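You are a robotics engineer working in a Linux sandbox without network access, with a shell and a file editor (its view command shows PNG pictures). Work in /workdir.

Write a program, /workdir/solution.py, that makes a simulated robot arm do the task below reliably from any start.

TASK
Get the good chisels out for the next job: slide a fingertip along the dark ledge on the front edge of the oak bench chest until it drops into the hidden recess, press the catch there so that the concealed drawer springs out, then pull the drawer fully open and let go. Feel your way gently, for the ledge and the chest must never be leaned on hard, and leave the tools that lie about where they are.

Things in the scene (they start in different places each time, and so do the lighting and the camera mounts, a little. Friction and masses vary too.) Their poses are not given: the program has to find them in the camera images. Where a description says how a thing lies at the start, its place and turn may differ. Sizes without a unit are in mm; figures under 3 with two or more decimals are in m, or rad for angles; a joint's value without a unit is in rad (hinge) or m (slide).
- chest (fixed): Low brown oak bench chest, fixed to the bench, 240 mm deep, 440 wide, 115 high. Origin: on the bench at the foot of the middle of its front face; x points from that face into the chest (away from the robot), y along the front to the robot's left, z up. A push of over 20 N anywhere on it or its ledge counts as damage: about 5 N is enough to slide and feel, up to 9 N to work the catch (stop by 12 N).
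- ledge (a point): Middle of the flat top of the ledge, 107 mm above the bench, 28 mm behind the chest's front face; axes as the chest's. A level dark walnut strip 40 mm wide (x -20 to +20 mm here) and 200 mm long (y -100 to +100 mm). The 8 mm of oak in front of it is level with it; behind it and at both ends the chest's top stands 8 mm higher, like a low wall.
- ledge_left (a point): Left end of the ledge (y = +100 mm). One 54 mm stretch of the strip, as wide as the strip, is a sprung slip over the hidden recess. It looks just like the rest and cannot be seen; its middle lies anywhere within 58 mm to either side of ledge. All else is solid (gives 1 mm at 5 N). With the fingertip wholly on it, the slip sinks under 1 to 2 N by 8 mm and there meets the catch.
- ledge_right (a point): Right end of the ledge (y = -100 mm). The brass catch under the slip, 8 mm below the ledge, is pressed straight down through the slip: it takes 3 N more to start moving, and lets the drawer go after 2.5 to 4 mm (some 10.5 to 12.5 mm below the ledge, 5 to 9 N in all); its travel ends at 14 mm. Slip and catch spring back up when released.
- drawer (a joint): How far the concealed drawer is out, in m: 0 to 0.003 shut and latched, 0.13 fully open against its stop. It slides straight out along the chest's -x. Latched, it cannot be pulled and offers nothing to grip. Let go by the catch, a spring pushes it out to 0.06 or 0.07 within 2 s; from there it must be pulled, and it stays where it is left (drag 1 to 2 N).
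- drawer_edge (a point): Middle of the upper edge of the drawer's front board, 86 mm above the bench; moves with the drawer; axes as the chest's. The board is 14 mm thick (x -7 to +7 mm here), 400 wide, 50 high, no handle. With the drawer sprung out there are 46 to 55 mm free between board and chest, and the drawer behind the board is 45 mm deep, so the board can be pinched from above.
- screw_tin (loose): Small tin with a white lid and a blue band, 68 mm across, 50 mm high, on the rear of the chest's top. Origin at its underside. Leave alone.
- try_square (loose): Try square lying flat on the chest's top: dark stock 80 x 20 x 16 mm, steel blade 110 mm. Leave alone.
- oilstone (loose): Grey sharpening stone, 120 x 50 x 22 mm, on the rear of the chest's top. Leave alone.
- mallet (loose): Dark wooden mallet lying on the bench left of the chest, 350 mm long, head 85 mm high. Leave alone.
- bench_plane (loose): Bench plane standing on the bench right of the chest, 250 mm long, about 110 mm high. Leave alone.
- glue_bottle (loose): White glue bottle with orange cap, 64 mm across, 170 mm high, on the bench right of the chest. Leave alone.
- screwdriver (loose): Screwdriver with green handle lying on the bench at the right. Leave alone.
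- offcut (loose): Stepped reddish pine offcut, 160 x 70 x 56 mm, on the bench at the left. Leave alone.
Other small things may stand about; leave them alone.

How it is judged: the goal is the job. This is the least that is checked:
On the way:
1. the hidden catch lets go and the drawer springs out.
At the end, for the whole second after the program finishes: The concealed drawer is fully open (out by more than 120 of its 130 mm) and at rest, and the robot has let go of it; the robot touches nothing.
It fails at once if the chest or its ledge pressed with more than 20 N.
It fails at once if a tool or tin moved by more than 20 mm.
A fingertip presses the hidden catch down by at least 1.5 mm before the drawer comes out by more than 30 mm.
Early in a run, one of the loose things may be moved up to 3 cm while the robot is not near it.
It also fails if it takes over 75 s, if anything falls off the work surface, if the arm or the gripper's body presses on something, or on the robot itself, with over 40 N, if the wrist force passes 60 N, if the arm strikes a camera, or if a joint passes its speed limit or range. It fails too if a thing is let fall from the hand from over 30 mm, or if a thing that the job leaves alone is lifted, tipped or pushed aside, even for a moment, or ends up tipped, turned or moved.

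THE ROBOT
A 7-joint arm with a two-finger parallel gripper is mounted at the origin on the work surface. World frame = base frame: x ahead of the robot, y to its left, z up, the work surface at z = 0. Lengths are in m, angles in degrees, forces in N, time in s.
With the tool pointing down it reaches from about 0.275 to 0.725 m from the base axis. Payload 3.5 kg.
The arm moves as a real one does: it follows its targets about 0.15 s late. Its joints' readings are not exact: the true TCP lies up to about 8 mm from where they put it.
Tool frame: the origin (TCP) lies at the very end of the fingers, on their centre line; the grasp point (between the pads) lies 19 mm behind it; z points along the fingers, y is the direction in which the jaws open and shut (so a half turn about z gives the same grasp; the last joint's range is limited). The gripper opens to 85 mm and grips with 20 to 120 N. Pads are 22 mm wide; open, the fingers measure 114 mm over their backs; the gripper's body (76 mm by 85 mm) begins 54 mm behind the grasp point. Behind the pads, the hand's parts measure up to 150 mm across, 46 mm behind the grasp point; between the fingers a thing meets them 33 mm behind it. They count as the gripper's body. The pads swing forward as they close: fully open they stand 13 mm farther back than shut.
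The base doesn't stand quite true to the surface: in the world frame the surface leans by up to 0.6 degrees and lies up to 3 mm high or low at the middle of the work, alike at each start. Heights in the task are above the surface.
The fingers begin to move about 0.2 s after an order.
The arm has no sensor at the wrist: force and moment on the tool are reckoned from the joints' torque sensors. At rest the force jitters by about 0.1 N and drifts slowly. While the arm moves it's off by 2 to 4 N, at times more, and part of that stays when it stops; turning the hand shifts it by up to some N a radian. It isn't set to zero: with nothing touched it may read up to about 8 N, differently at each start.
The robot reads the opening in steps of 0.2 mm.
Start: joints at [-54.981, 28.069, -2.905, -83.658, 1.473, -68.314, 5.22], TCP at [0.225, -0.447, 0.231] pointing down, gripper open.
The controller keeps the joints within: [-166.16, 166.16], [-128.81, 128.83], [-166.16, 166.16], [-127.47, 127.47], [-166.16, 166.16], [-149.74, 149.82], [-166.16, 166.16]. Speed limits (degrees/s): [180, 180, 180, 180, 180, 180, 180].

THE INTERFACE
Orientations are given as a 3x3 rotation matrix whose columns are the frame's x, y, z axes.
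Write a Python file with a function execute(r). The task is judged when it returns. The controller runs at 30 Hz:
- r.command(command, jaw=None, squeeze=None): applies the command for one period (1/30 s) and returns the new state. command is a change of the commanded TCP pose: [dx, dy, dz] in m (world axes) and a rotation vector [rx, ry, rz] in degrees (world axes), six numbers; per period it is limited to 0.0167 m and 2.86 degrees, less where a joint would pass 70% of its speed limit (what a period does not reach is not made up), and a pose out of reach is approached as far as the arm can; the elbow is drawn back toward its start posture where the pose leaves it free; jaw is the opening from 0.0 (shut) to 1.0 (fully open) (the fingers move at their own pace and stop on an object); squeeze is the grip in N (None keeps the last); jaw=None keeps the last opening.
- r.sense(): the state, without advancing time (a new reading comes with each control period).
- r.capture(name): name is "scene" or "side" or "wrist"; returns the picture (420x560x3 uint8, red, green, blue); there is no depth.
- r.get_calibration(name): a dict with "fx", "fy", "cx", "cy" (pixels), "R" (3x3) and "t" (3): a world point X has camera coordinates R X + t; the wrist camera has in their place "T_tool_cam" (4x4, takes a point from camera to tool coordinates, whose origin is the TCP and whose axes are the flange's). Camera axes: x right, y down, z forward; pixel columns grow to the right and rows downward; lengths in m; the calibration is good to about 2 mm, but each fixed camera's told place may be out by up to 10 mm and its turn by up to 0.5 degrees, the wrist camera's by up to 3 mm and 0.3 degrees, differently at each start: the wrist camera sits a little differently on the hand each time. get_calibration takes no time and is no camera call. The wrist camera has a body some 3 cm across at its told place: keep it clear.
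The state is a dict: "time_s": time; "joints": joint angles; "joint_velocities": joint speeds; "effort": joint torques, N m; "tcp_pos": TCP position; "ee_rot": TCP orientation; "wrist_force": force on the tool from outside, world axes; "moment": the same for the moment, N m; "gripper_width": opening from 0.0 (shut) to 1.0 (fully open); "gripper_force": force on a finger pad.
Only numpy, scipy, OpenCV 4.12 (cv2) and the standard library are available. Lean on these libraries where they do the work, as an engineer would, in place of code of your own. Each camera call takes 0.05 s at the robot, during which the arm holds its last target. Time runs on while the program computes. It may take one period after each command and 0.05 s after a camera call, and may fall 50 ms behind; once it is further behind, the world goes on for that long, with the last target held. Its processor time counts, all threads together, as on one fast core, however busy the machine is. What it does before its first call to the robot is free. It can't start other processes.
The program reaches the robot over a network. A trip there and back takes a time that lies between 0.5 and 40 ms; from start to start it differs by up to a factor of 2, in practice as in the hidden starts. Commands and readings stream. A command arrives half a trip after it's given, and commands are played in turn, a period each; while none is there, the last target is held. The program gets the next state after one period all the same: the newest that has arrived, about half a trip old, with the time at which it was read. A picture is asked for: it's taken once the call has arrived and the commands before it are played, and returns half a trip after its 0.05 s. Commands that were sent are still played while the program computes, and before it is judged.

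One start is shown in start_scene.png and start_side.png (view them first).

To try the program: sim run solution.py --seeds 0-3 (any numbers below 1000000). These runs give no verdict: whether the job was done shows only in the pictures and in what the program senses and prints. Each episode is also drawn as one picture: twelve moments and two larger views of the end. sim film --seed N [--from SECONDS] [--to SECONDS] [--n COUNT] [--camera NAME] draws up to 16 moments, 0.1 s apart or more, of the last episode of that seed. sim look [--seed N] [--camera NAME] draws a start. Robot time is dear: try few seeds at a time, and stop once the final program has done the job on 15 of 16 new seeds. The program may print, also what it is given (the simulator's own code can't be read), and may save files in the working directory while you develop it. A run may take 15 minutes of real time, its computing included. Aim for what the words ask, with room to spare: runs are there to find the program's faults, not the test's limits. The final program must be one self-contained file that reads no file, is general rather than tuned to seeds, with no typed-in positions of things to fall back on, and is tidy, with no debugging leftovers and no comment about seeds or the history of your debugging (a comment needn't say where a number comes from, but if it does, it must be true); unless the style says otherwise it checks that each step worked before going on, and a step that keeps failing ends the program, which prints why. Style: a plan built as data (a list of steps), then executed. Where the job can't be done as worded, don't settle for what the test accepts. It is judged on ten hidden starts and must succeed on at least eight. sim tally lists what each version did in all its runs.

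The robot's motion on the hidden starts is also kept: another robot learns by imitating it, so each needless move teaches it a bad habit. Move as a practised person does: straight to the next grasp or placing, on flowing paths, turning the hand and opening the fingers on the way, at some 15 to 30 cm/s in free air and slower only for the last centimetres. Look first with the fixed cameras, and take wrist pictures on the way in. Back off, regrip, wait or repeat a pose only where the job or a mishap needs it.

View /workdir/start_scene.png

View /workdir/start_side.png

```bash
cd /workdir; ls -la; sim --help; sim run --help; sim look --help; sim film --help; python3 -c "import numpy, scipy, cv2; print(numpy.__version__, scipy.__version__, cv2.__version__)"; nproc
```

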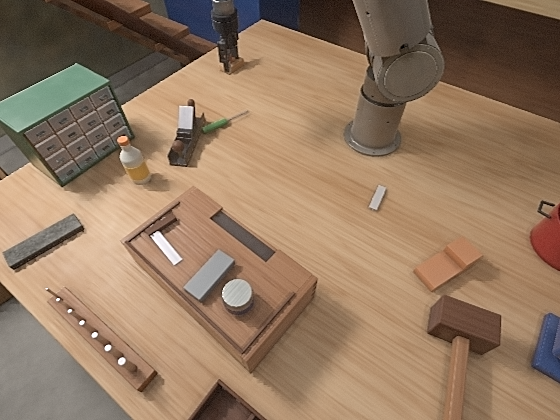

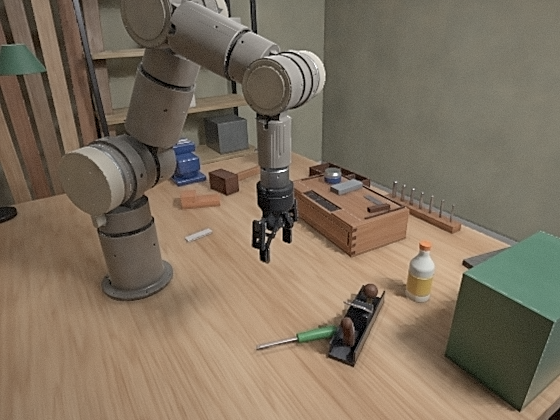

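```text
total 732
drwxr-xr-x  3 agent agent   4096 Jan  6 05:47 .
drwxr-xr-x 23 root  root    4096 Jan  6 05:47 ..
drwxr-xr-x  2 agent agent   4096 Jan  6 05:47 pics
-rw-r--r--  1 agent agent 363266 Jan  1  1970 start_scene.png
-rw-r--r--  1 agent agent 370740 Jan  1  1970 start_side.png
usage: sim [-h] {run,look,film,tally} ...

positional arguments:
  {run,look,film,tally}

options:
  -h, --help            show this help message and exit
usage: sim run [-h] [--seeds SEEDS] [--film] program

positional arguments:
  program

options:
  -h, --help     show this help message and exit
  --seeds SEEDS
  --film
usage: sim look [-h] [--seed SEED] [--camera CAMERA]

options:
  -h, --help       show this help message and exit
  --seed SEED
  --camera CAMERA
usage: sim film [-h] [--seed SEED] [--from START] [--to STOP] [--n N]
                [--camera CAMERA]

options:
  -h, --help       show this help message and exit
  --seed SEED
  --from START
  --to STOP
  --n N
  --camera CAMERA
2.3.5 1.16.1 4.12.0
4
```

```bash
cd /workdir; mkdir -p dev; cat > dev/grab.py <<'E'
import numpy as np, cv2, pickle, time, os
def execute(r):
    s=r.sense()
    d={'s':s}
    for n in ('scene','side','wrist'):
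        d[n]=r.capture(n); d[n+'_cal']=r.get_calibration(n)
    k=len([f for f in os.listdir('/workdir/dev') if f.startswith('start')])
    pickle.dump(d,open('/workdir/dev/start%02d.pkl'%k,'wb'))
    if k==0:
        print(s)
        for n in ('scene','side','wrist'): print(d[n+'_cal'])
E
time sim run dev/grab.py --seeds 0-7; ls dev pics
```

```text
seed 0: ran (1.52 s)
  peaks (forces smoothed over 0.04 s; joint_speed as a share of its limit): {'wrist_N': 0.07, 'joint_speed': 0.0}
seed 1: ran (1.51 s)
  peaks (forces smoothed over 0.04 s; joint_speed as a share of its limit): {'wrist_N': 0.07, 'joint_speed': 0.0}
seed 2: ran (1.52 s)
  peaks (forces smoothed over 0.04 s; joint_speed as a share of its limit): {'wrist_N': 0.07, 'joint_speed': 0.0}
  printed:
    {'time_s': 0.0, 'joints': array([-54.98124457,  28.07226127,  -2.80529879, -84.029982  ,
             1.52872984, -68.31131461,   5.21982301]), 'joint_velocities': array([ 0.12048068, -0.00122003,  0.08871129, -0.01086845,  0.06382025,
           -0.00287441,  0.00964494]), 'effort': array([ 2.55337564e-01, -7.65082782e+01, -7.51769117e+00,  2.36990669e+01,
           -2.29184927e+00, -1.37495123e-01, -1.05378602e-02]), 'tcp_pos': array([ 0.22397972, -0.44363115,  0.22905035]), 'ee_rot': array([[ 0.4500838 , -0.89298393, -0.00206523],
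           [-0.89296089, -0.45008723,  0.00650653],
           [-0.00673976, -0.00108431, -0.9999767 ]]), 'wrist_force': array([-0.15457806, -0.01092309, -2.63918555]), 'moment': array([ 0.07496047, -0.19110779, -0.00570997]), 'gripper_force': 0.0, 'gripper_width': 1.0004918032786885}
    {'fx': 336.7156664160302, 'fy': 336.7156664160302, 'cx': 281.83815020631494, 'cy': 211.62771531529165, 'R': array([[-0.59535737,  0.80336309, -0.01254408],
           [ 0.64600591,  0.46934314, -0.60199118],
           [-0.47773001, -0.36650343, -0.7984042 ]]), 't': array([ 0.34610113, -0.2847678 ,  1.26196296])}
    {'fx': 380.01199043079214, 'fy': 380.01199043079214, 'cx': 281.8143179402625, 'cy': 211.19067549802594, 'R': array([[ 0.83640921, -0.54797285,  0.0120578 ],
           [-0.23680556, -0.38111784, -0.89368469],
           [ 0.49431039,  0.74463075, -0.44853349]]), 't': array([-0.48159936,  0.20123773,  1.14721101])}
    {'fx': 402.342725001667, 'fy': 402.342725001667, 'cx': 273.590171349307, 'cy': 213.34677907655507, 'T_tool_cam': array([[-3.48371529e-04, -9.64048129e-01, -2.65727462e-01,
             6.78586688e-02],
           [ 9.99999550e-01, -1.01350071e-04, -9.43316223e-04,
             2.29688096e-02],
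           [ 8.82470743e-04, -2.65727671e-01,  9.64047730e-01,
            -1.41328206e-01],
           [ 0.00000000e+00,  0.00000000e+00,  0.00000000e+00,
             1.00000000e+00]])}
seed 3: ran (1.5 s)
  peaks (forces smoothed over 0.04 s; joint_speed as a share of its limit): {'wrist_N': 0.07, 'joint_speed': 0.0}
seed 4: ran (1.52 s)
  peaks (forces smoothed over 0.04 s; joint_speed as a share of its limit): {'wrist_N': 0.07, 'joint_speed': 0.0}
seed 5: ran (1.53 s)
  peaks (forces smoothed over 0.04 s; joint_speed as a share of its limit): {'wrist_N': 0.07, 'joint_speed': 0.0}
seed 6: ran (1.51 s)
  peaks (forces smoothed over 0.04 s; joint_speed as a share of its limit): {'wrist_N': 0.07, 'joint_speed': 0.0}
seed 7: ran (1.52 s)
  peaks (forces smoothed over 0.04 s; joint_speed as a share of its limit): {'wrist_N': 0.07, 'joint_speed': 0.0}
8 run
dev:
grab.py
start00.pkl
start01.pkl
start02.pkl
start03.pkl
start04.pkl
start05.pkl
start06.pkl
start07.pkl

pics:

real	0m13.361s
user	0m0.035s
sys	0m0.011s
```

```bash
cd /workdir; cat > dev/mont.py <<'E'
import pickle,cv2,numpy as np,glob
D=[pickle.load(open(f,'rb')) for f in sorted(glob.glob('dev/start*.pkl'))]
for n in ('scene','side'):
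    ims=[d[n][:,:,::-1] for d in D[:8]]+[D[0]['wrist'][:,:,::-1]]
    cv2.imwrite('dev/m_%s.png'%n,np.vstack([np.hstack(ims[i:i+3]) for i in (0,3,6)]))
for d in D:
    for n in ('scene','side'):
        c=d[n+'_cal']; print(n,np.round(-c['R'].T@c['t'],3),round(c['fx'],1),end=' ')
    print(d['s']['tcp_pos'],d['s']['wrist_force'])
E
python3 dev/mont.py
```

View /workdir/dev/m_scene.png

View /workdir/dev/m_side.png

```text
scene [0.993 0.318 0.84 ] 336.7 side [-0.117 -1.041  0.7  ] 380.0 [ 0.22397972 -0.44363115  0.22905035] [-0.15457806 -0.01092309 -2.63918555]
scene [0.993 0.304 0.842] 336.7 side [-0.134 -1.034  0.665] 380.0 [ 0.22397255 -0.44362364  0.22905004] [1.19112242 0.88443354 1.84808524]
scene [0.979 0.288 0.817] 336.7 side [-0.114 -1.048  0.678] 380.0 [ 0.22396629 -0.44362538  0.22904674] [-0.27281328 -2.92358864 -0.72193006]
scene [0.975 0.309 0.859] 336.7 side [-0.114 -1.062  0.663] 380.0 [ 0.22396622 -0.44362226  0.22905538] [ 1.84242833  1.65929242 -2.65926974]
scene [0.983 0.299 0.843] 336.7 side [-0.133 -1.052  0.685] 380.0 [ 0.22396463 -0.44361261  0.22904997] [-0.40313292 -1.66682597 -0.60897304]
scene [0.977 0.306 0.851] 336.7 side [-0.115 -1.058  0.679] 380.0 [ 0.22395917 -0.44363824  0.22905708] [-0.08912344  2.80536324  0.15670548]
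scene [0.991 0.327 0.845] 336.7 side [-0.099 -1.076  0.692] 380.0 [ 0.22397488 -0.44362954  0.22905224] [-3.9728819  -1.14119535 -0.73676898]
scene [0.968 0.295 0.817] 336.7 side [-0.133 -1.064  0.686] 380.0 [ 0.22395396 -0.44361492  0.22904177] [ 0.70736074 -1.85827838 -0.0180709 ]
```

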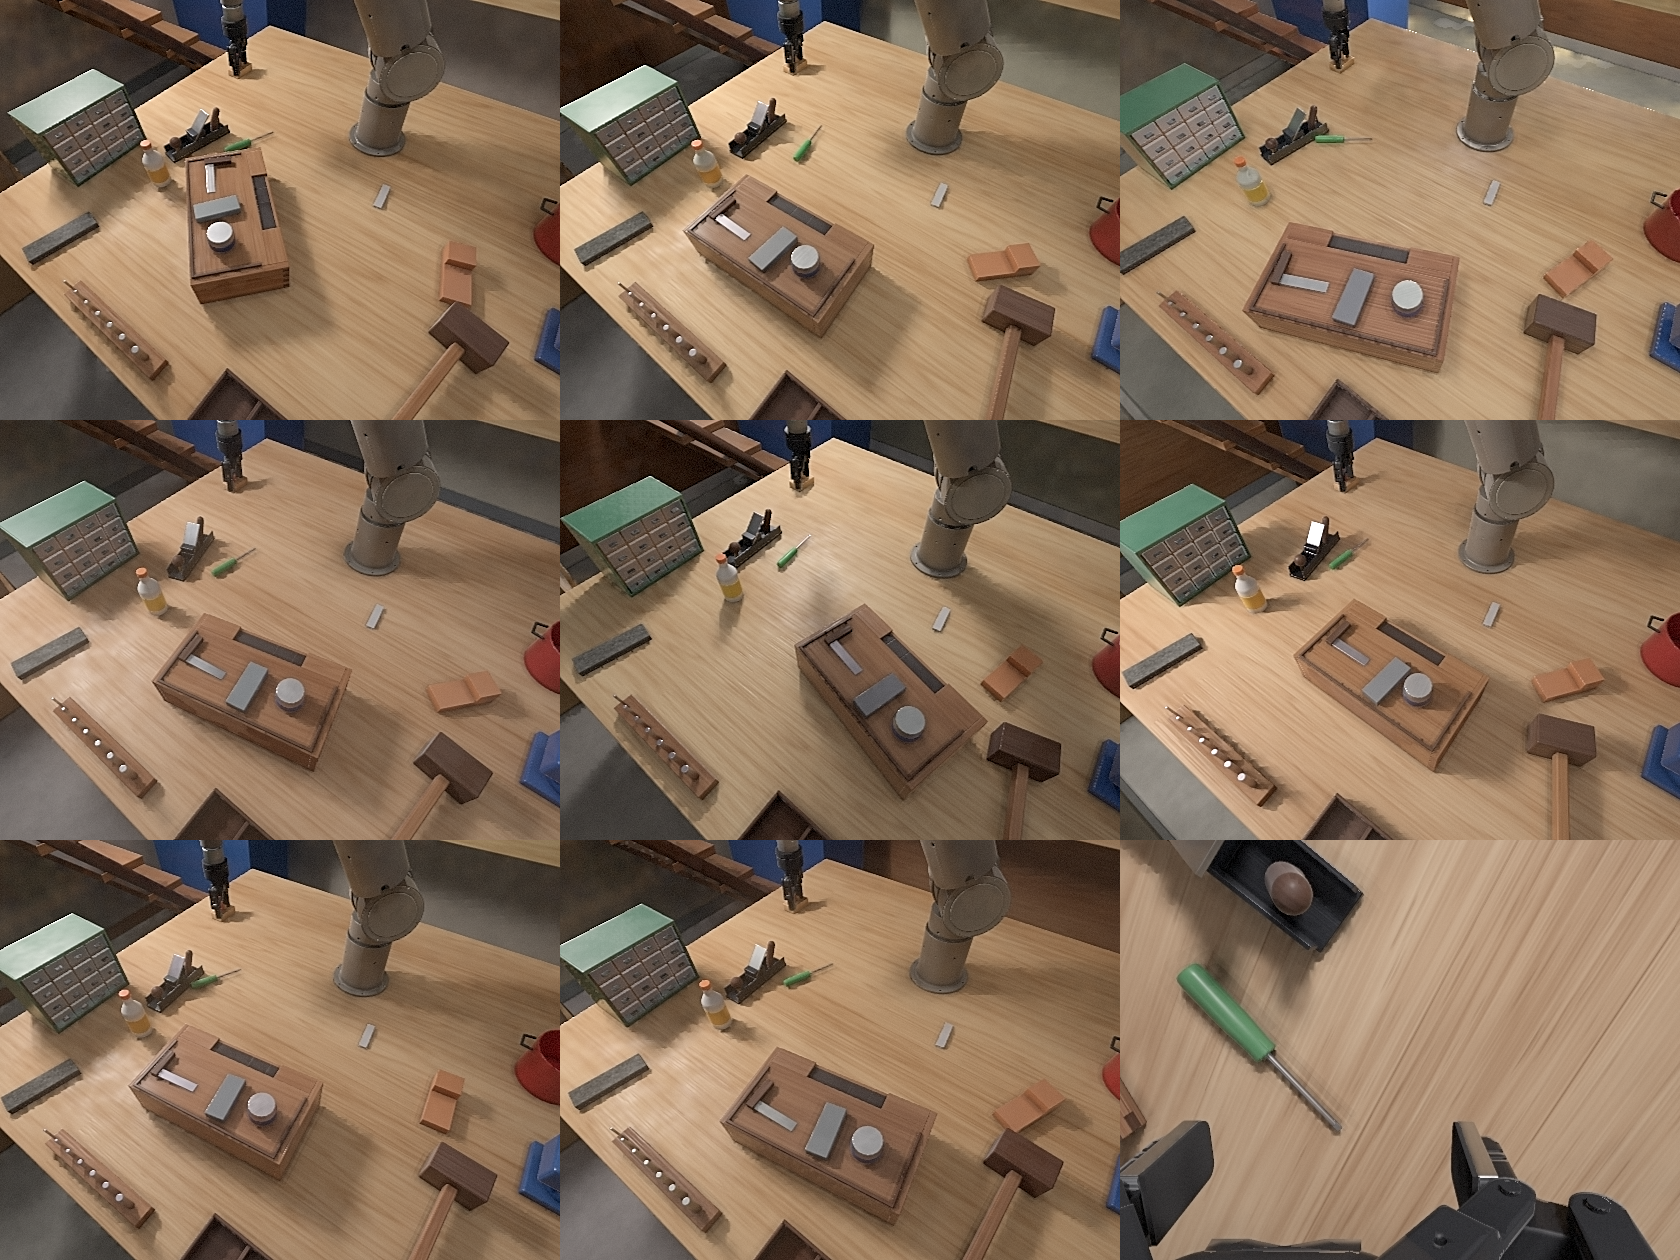

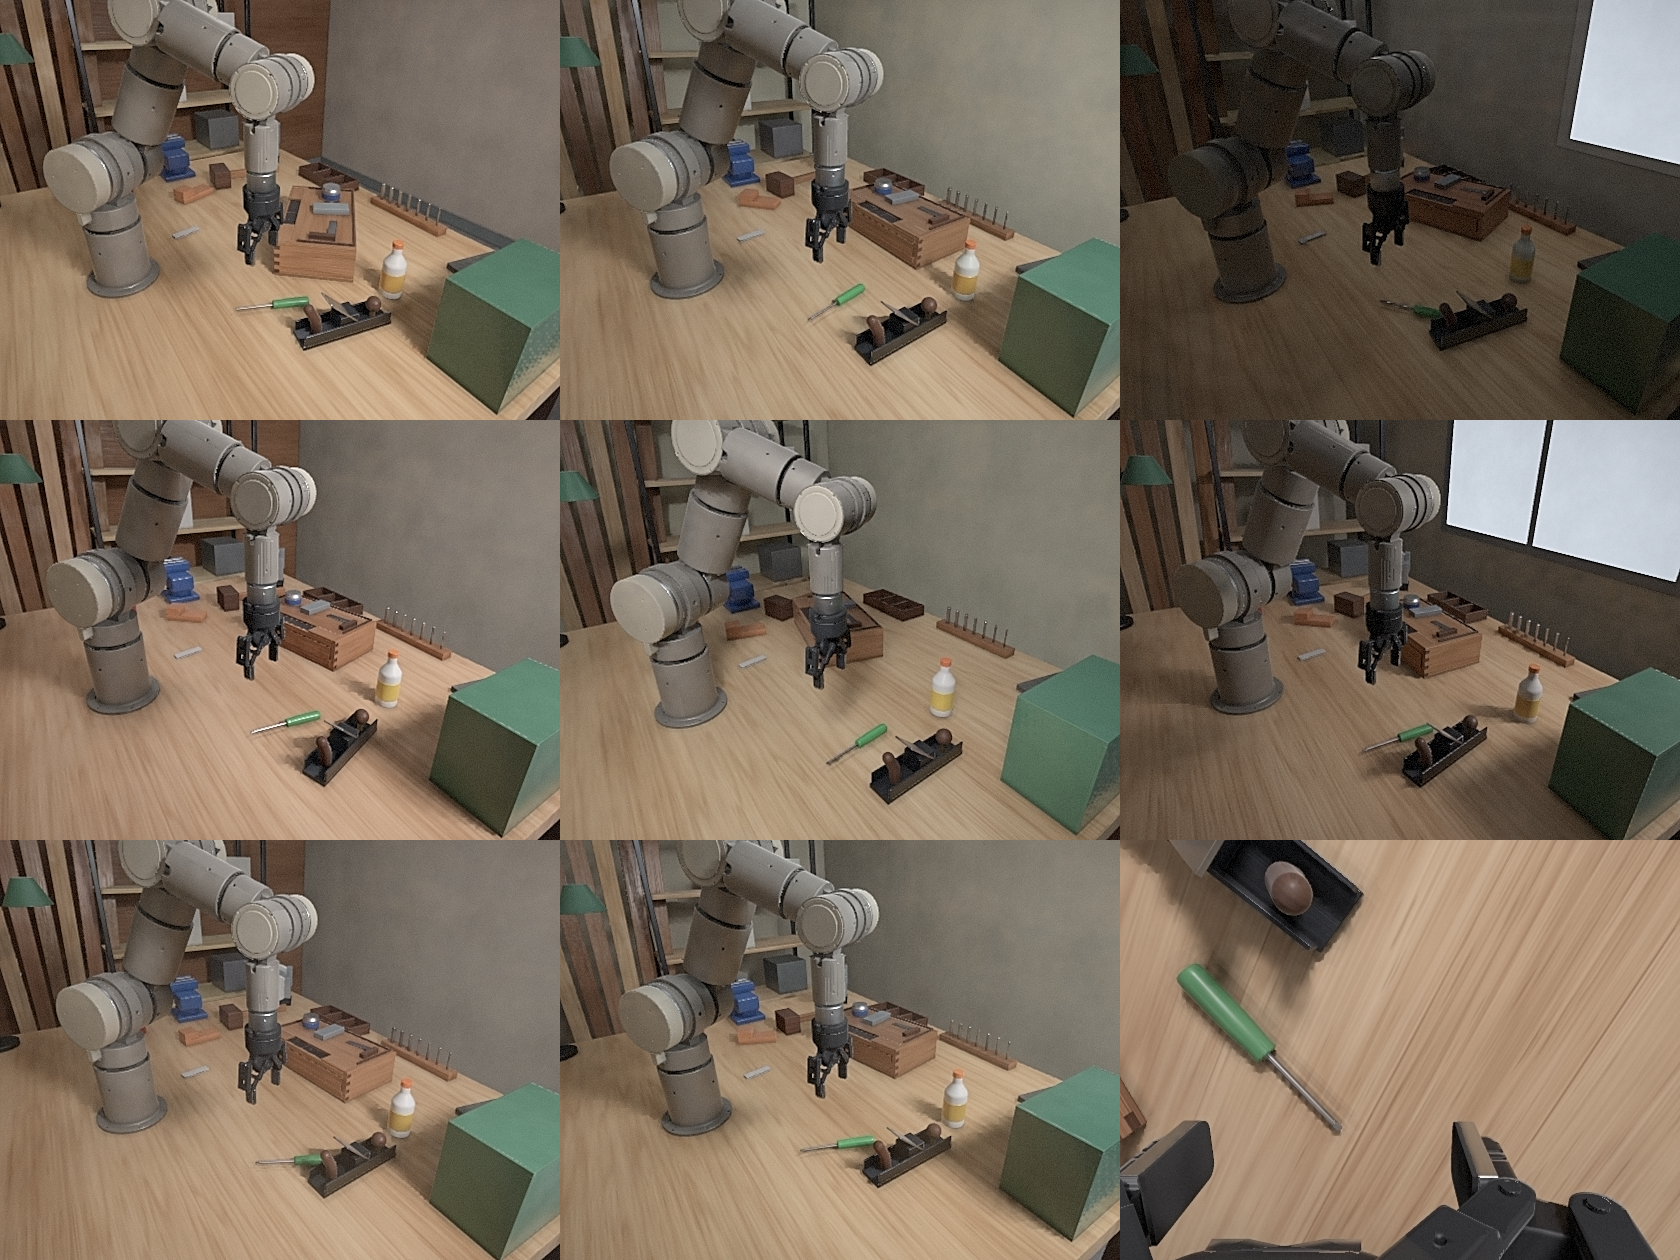

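```bash
cd /workdir; cat > dev/rect.py <<'E'
import pickle,cv2,numpy as np,glob
D=[pickle.load(open(f,'rb')) for f in sorted(glob.glob('dev/start*.pkl'))]
out=[]
for d in D[:6]:
    c=d['scene_cal'];K=np.array([[c['fx'],0,c['cx']],[0,c['fy'],c['cy']],[0,0,1]])
    s=0.00125
    A=np.array([[0,-s,0.95],[-s,0,0.4],[0,0,0.107],[0,0,1]])
    A=np.array([[0,-s,0.95],[-s,0,0.4],[0,0,0.107],[0,0,1]])
    H=K@np.c_[c['R'],c['t']]@A
    out.append(cv2.warpPerspective(d['scene'][:,:,::-1],H,(640,560),flags=cv2.INTER_CUBIC|cv2.WARP_INVERSE_MAP))
cv2.imwrite('dev/o.png',np.vstack([np.hstack(out[:3]),np.hstack(out[3:])]))
E
python3 dev/rect.py
```

View /workdir/dev/o.png

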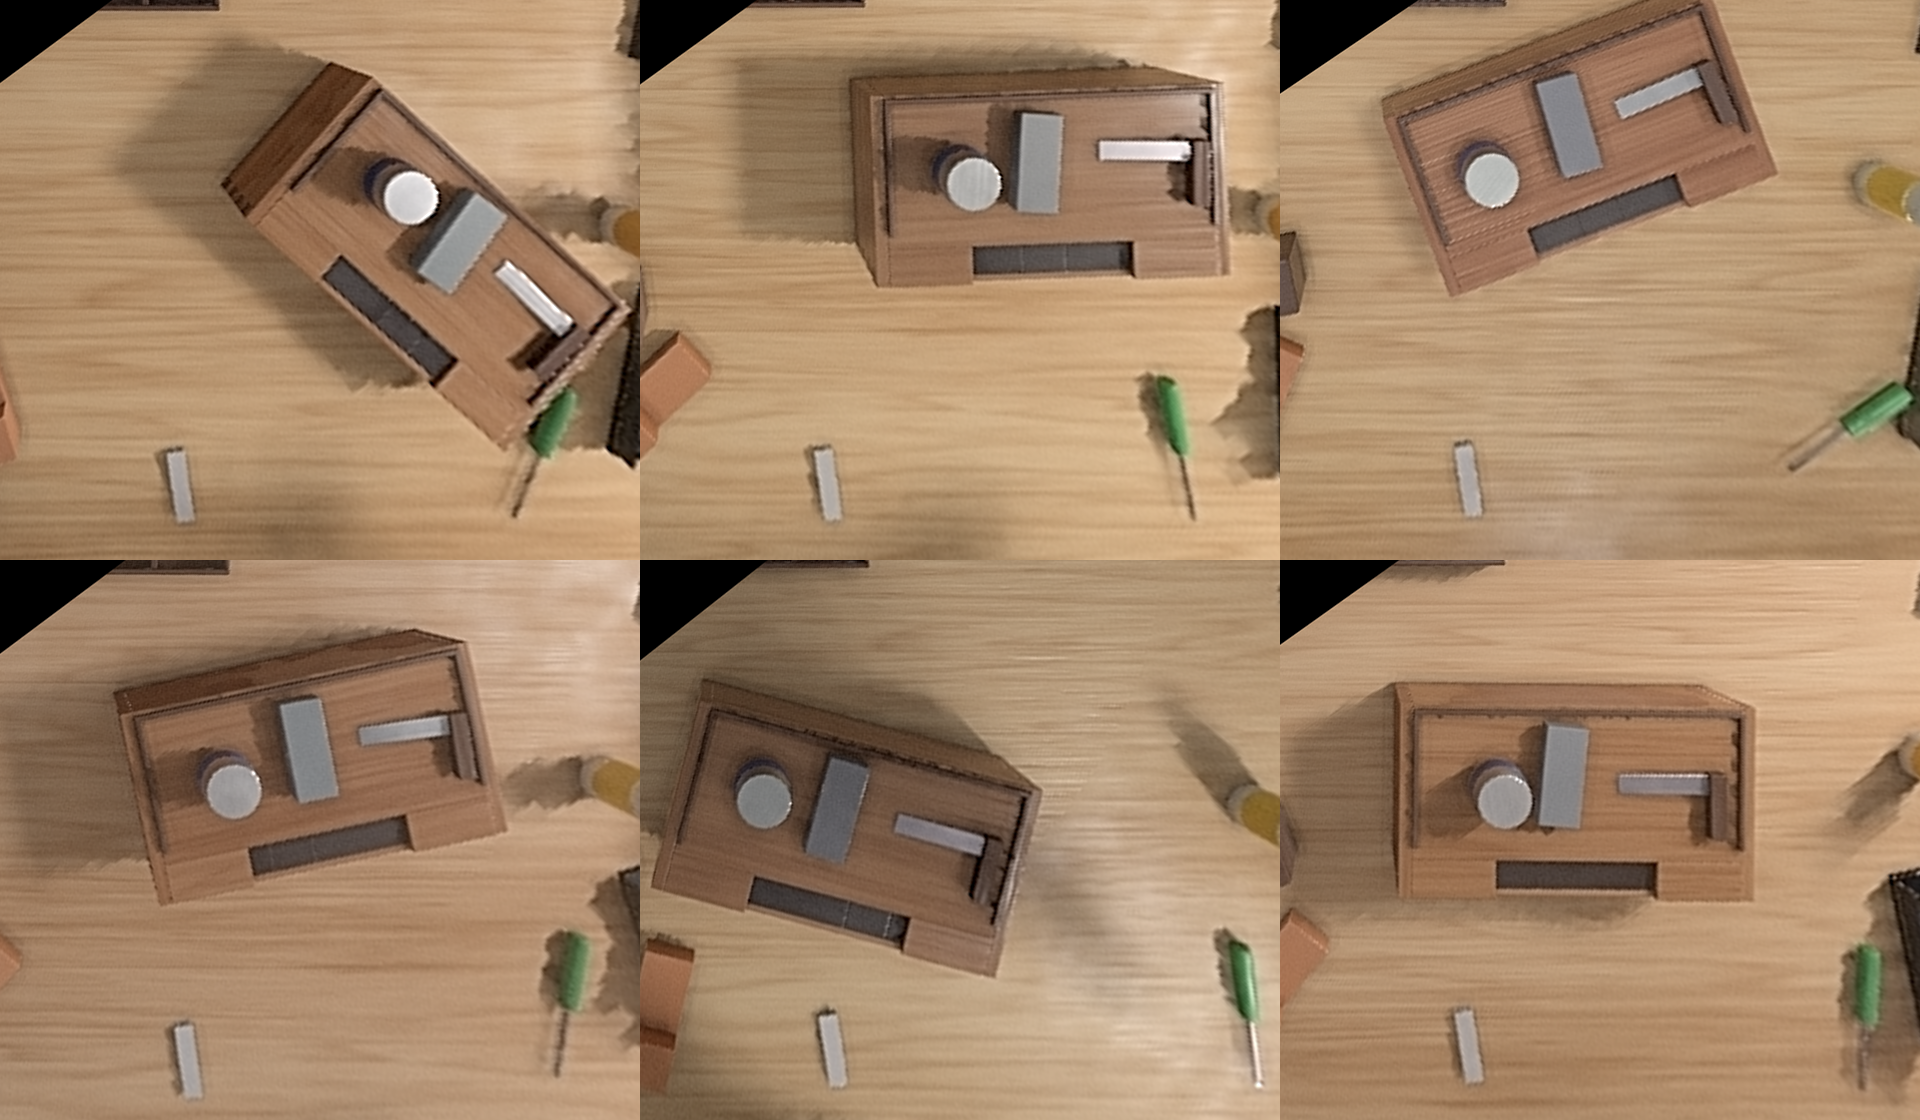

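```bash
cd /workdir; cat > dev/percep.py <<'E'
import numpy as np, cv2
from scipy.spatial.transform import Rotation
LEDGE_Z=0.107
def rot_z(a):
    c,s=np.cos(a),np.sin(a); return np.array([[c,-s,0],[s,c,0],[0,0,1.]])
def proj_matrix(cal,R,t):
    K=np.array([[cal['fx'],0,cal['cx']],[0,cal['fy'],cal['cy']],[0,0,1]])
    return K@np.c_[R,t]
def oakness(img):
    f=img.astype(np.float32)+4
    return np.dstack([np.log(f[...,0]),np.log(f[...,0]/f[...,2]),np.log(f[...,0]/f[...,1])])
def search(img,P):
    feat=oakness(cv2.GaussianBlur(img,(0,0),0.8))
    cell=0.004;n=260;res=[]
    for yaw in np.radians(np.arange(-66,67,3)):
        Rz=rot_z(yaw)
        o=np.array([0.55,0,LEDGE_Z])-Rz@np.array([n/2*cell,n/2*cell,0])
        A=np.vstack([np.c_[Rz[:,0]*cell,Rz[:,1]*cell,o],[0,0,1]])
        top=cv2.warpPerspective(feat,P@A,(n,n),flags=cv2.INTER_LINEAR|cv2.WARP_INVERSE_MAP,borderMode=cv2.BORDER_REPLICATE)
        f=top[...,0]+top[...,1]
        def box(im,x,y,w,h):
            return np.roll(cv2.blur(im,(w,h)),(-y,-x),(0,1))
        inner=np.maximum.reduce([box(f,0,y,7,15) for y in(-16,0,16)])
        ring=np.minimum.reduce([box(f,8,-12,5,25),box(f,8,12,5,25),box(f,0,-31,7,9),box(f,0,31,7,9),box(f,-7,0,3,47)])
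        sc=ring-inner
        u,v=np.meshgrid(np.arange(n),np.arange(n))
        X=A[0,0]*u+A[0,1]*v+A[0,2];Y=A[1,0]*u+A[1,1]*v+A[1,2]
        rr=np.hypot(X,Y)
        sc[(rr<0.33)|(rr>0.8)|(X<0.25)]=-9
        i=np.unravel_index(sc.argmax(),sc.shape)
        res.append((sc[i],X[i],Y[i],yaw))
        sc[np.hypot(X-X[i],Y-Y[i])<0.08]=-9
        i=np.unravel_index(sc.argmax(),sc.shape)
        res.append((sc[i],X[i],Y[i],yaw))
    return sorted(res,reverse=True)
if __name__=='__main__':
    import pickle,glob,time
    for f in sorted(glob.glob('dev/start*.pkl')):
        d=pickle.load(open(f,'rb'));c=d['scene_cal'];t=time.time()
        res=search(d['scene'],proj_matrix(c,c['R'],c['t']));b=res[0]
        sec=[x for x in res if np.hypot(x[1]-b[1],x[2]-b[2])>0.08][0]
        print(np.round(b,3),np.round(sec,3),time.time()-t)
E
python3 dev/percep.py
```

```text
[ 0.891  0.552 -0.088 -0.733] [0.844 0.399 0.674 1.047] 0.3166923522949219
[ 0.88   0.628 -0.112  0.052] [0.602 0.405 0.661 1.047] 0.30060672760009766
[ 0.926  0.686 -0.008  0.367] [0.467 0.437 0.655 0.995] 0.3025827407836914
[0.974 0.413 0.666 1.047] [ 0.822  0.593 -0.011  0.209] 0.30531978607177734
[ 0.904  0.515  0.163 -0.262] [0.518 0.459 0.646 0.995] 0.30673980712890625
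[0.82  0.44  0.65  1.047] [0.745 0.558 0.036 0.   ] 0.3105642795562744
[1.285 0.409 0.659 1.047] [ 0.835  0.594 -0.076  0.105] 0.3131725788116455
[0.812 0.624 0.044 0.157] [0.774 0.457 0.657 0.995] 0.3101379871368408
```

```bash
cd /workdir; cat > dev/feat.py <<'E'
import pickle,glob,sys; sys.path.insert(0,'dev')
from percep import *
D=[pickle.load(open(f,'rb')) for f in sorted(glob.glob('dev/start*.pkl'))]
rows=[]
for k in (0,4,6):
    f=oakness(cv2.GaussianBlur(D[k]['scene'],(0,0),0.8))
    rows.append(np.hstack([np.clip((f[...,0]-3)*100,0,255),np.clip(f[...,1]*250,0,255),np.clip(f[...,2]*450,0,255)]))
cv2.imwrite('dev/o.png',np.vstack(rows).astype(np.uint8))
E
python3 dev/feat.py
```

View /workdir/dev/o.png

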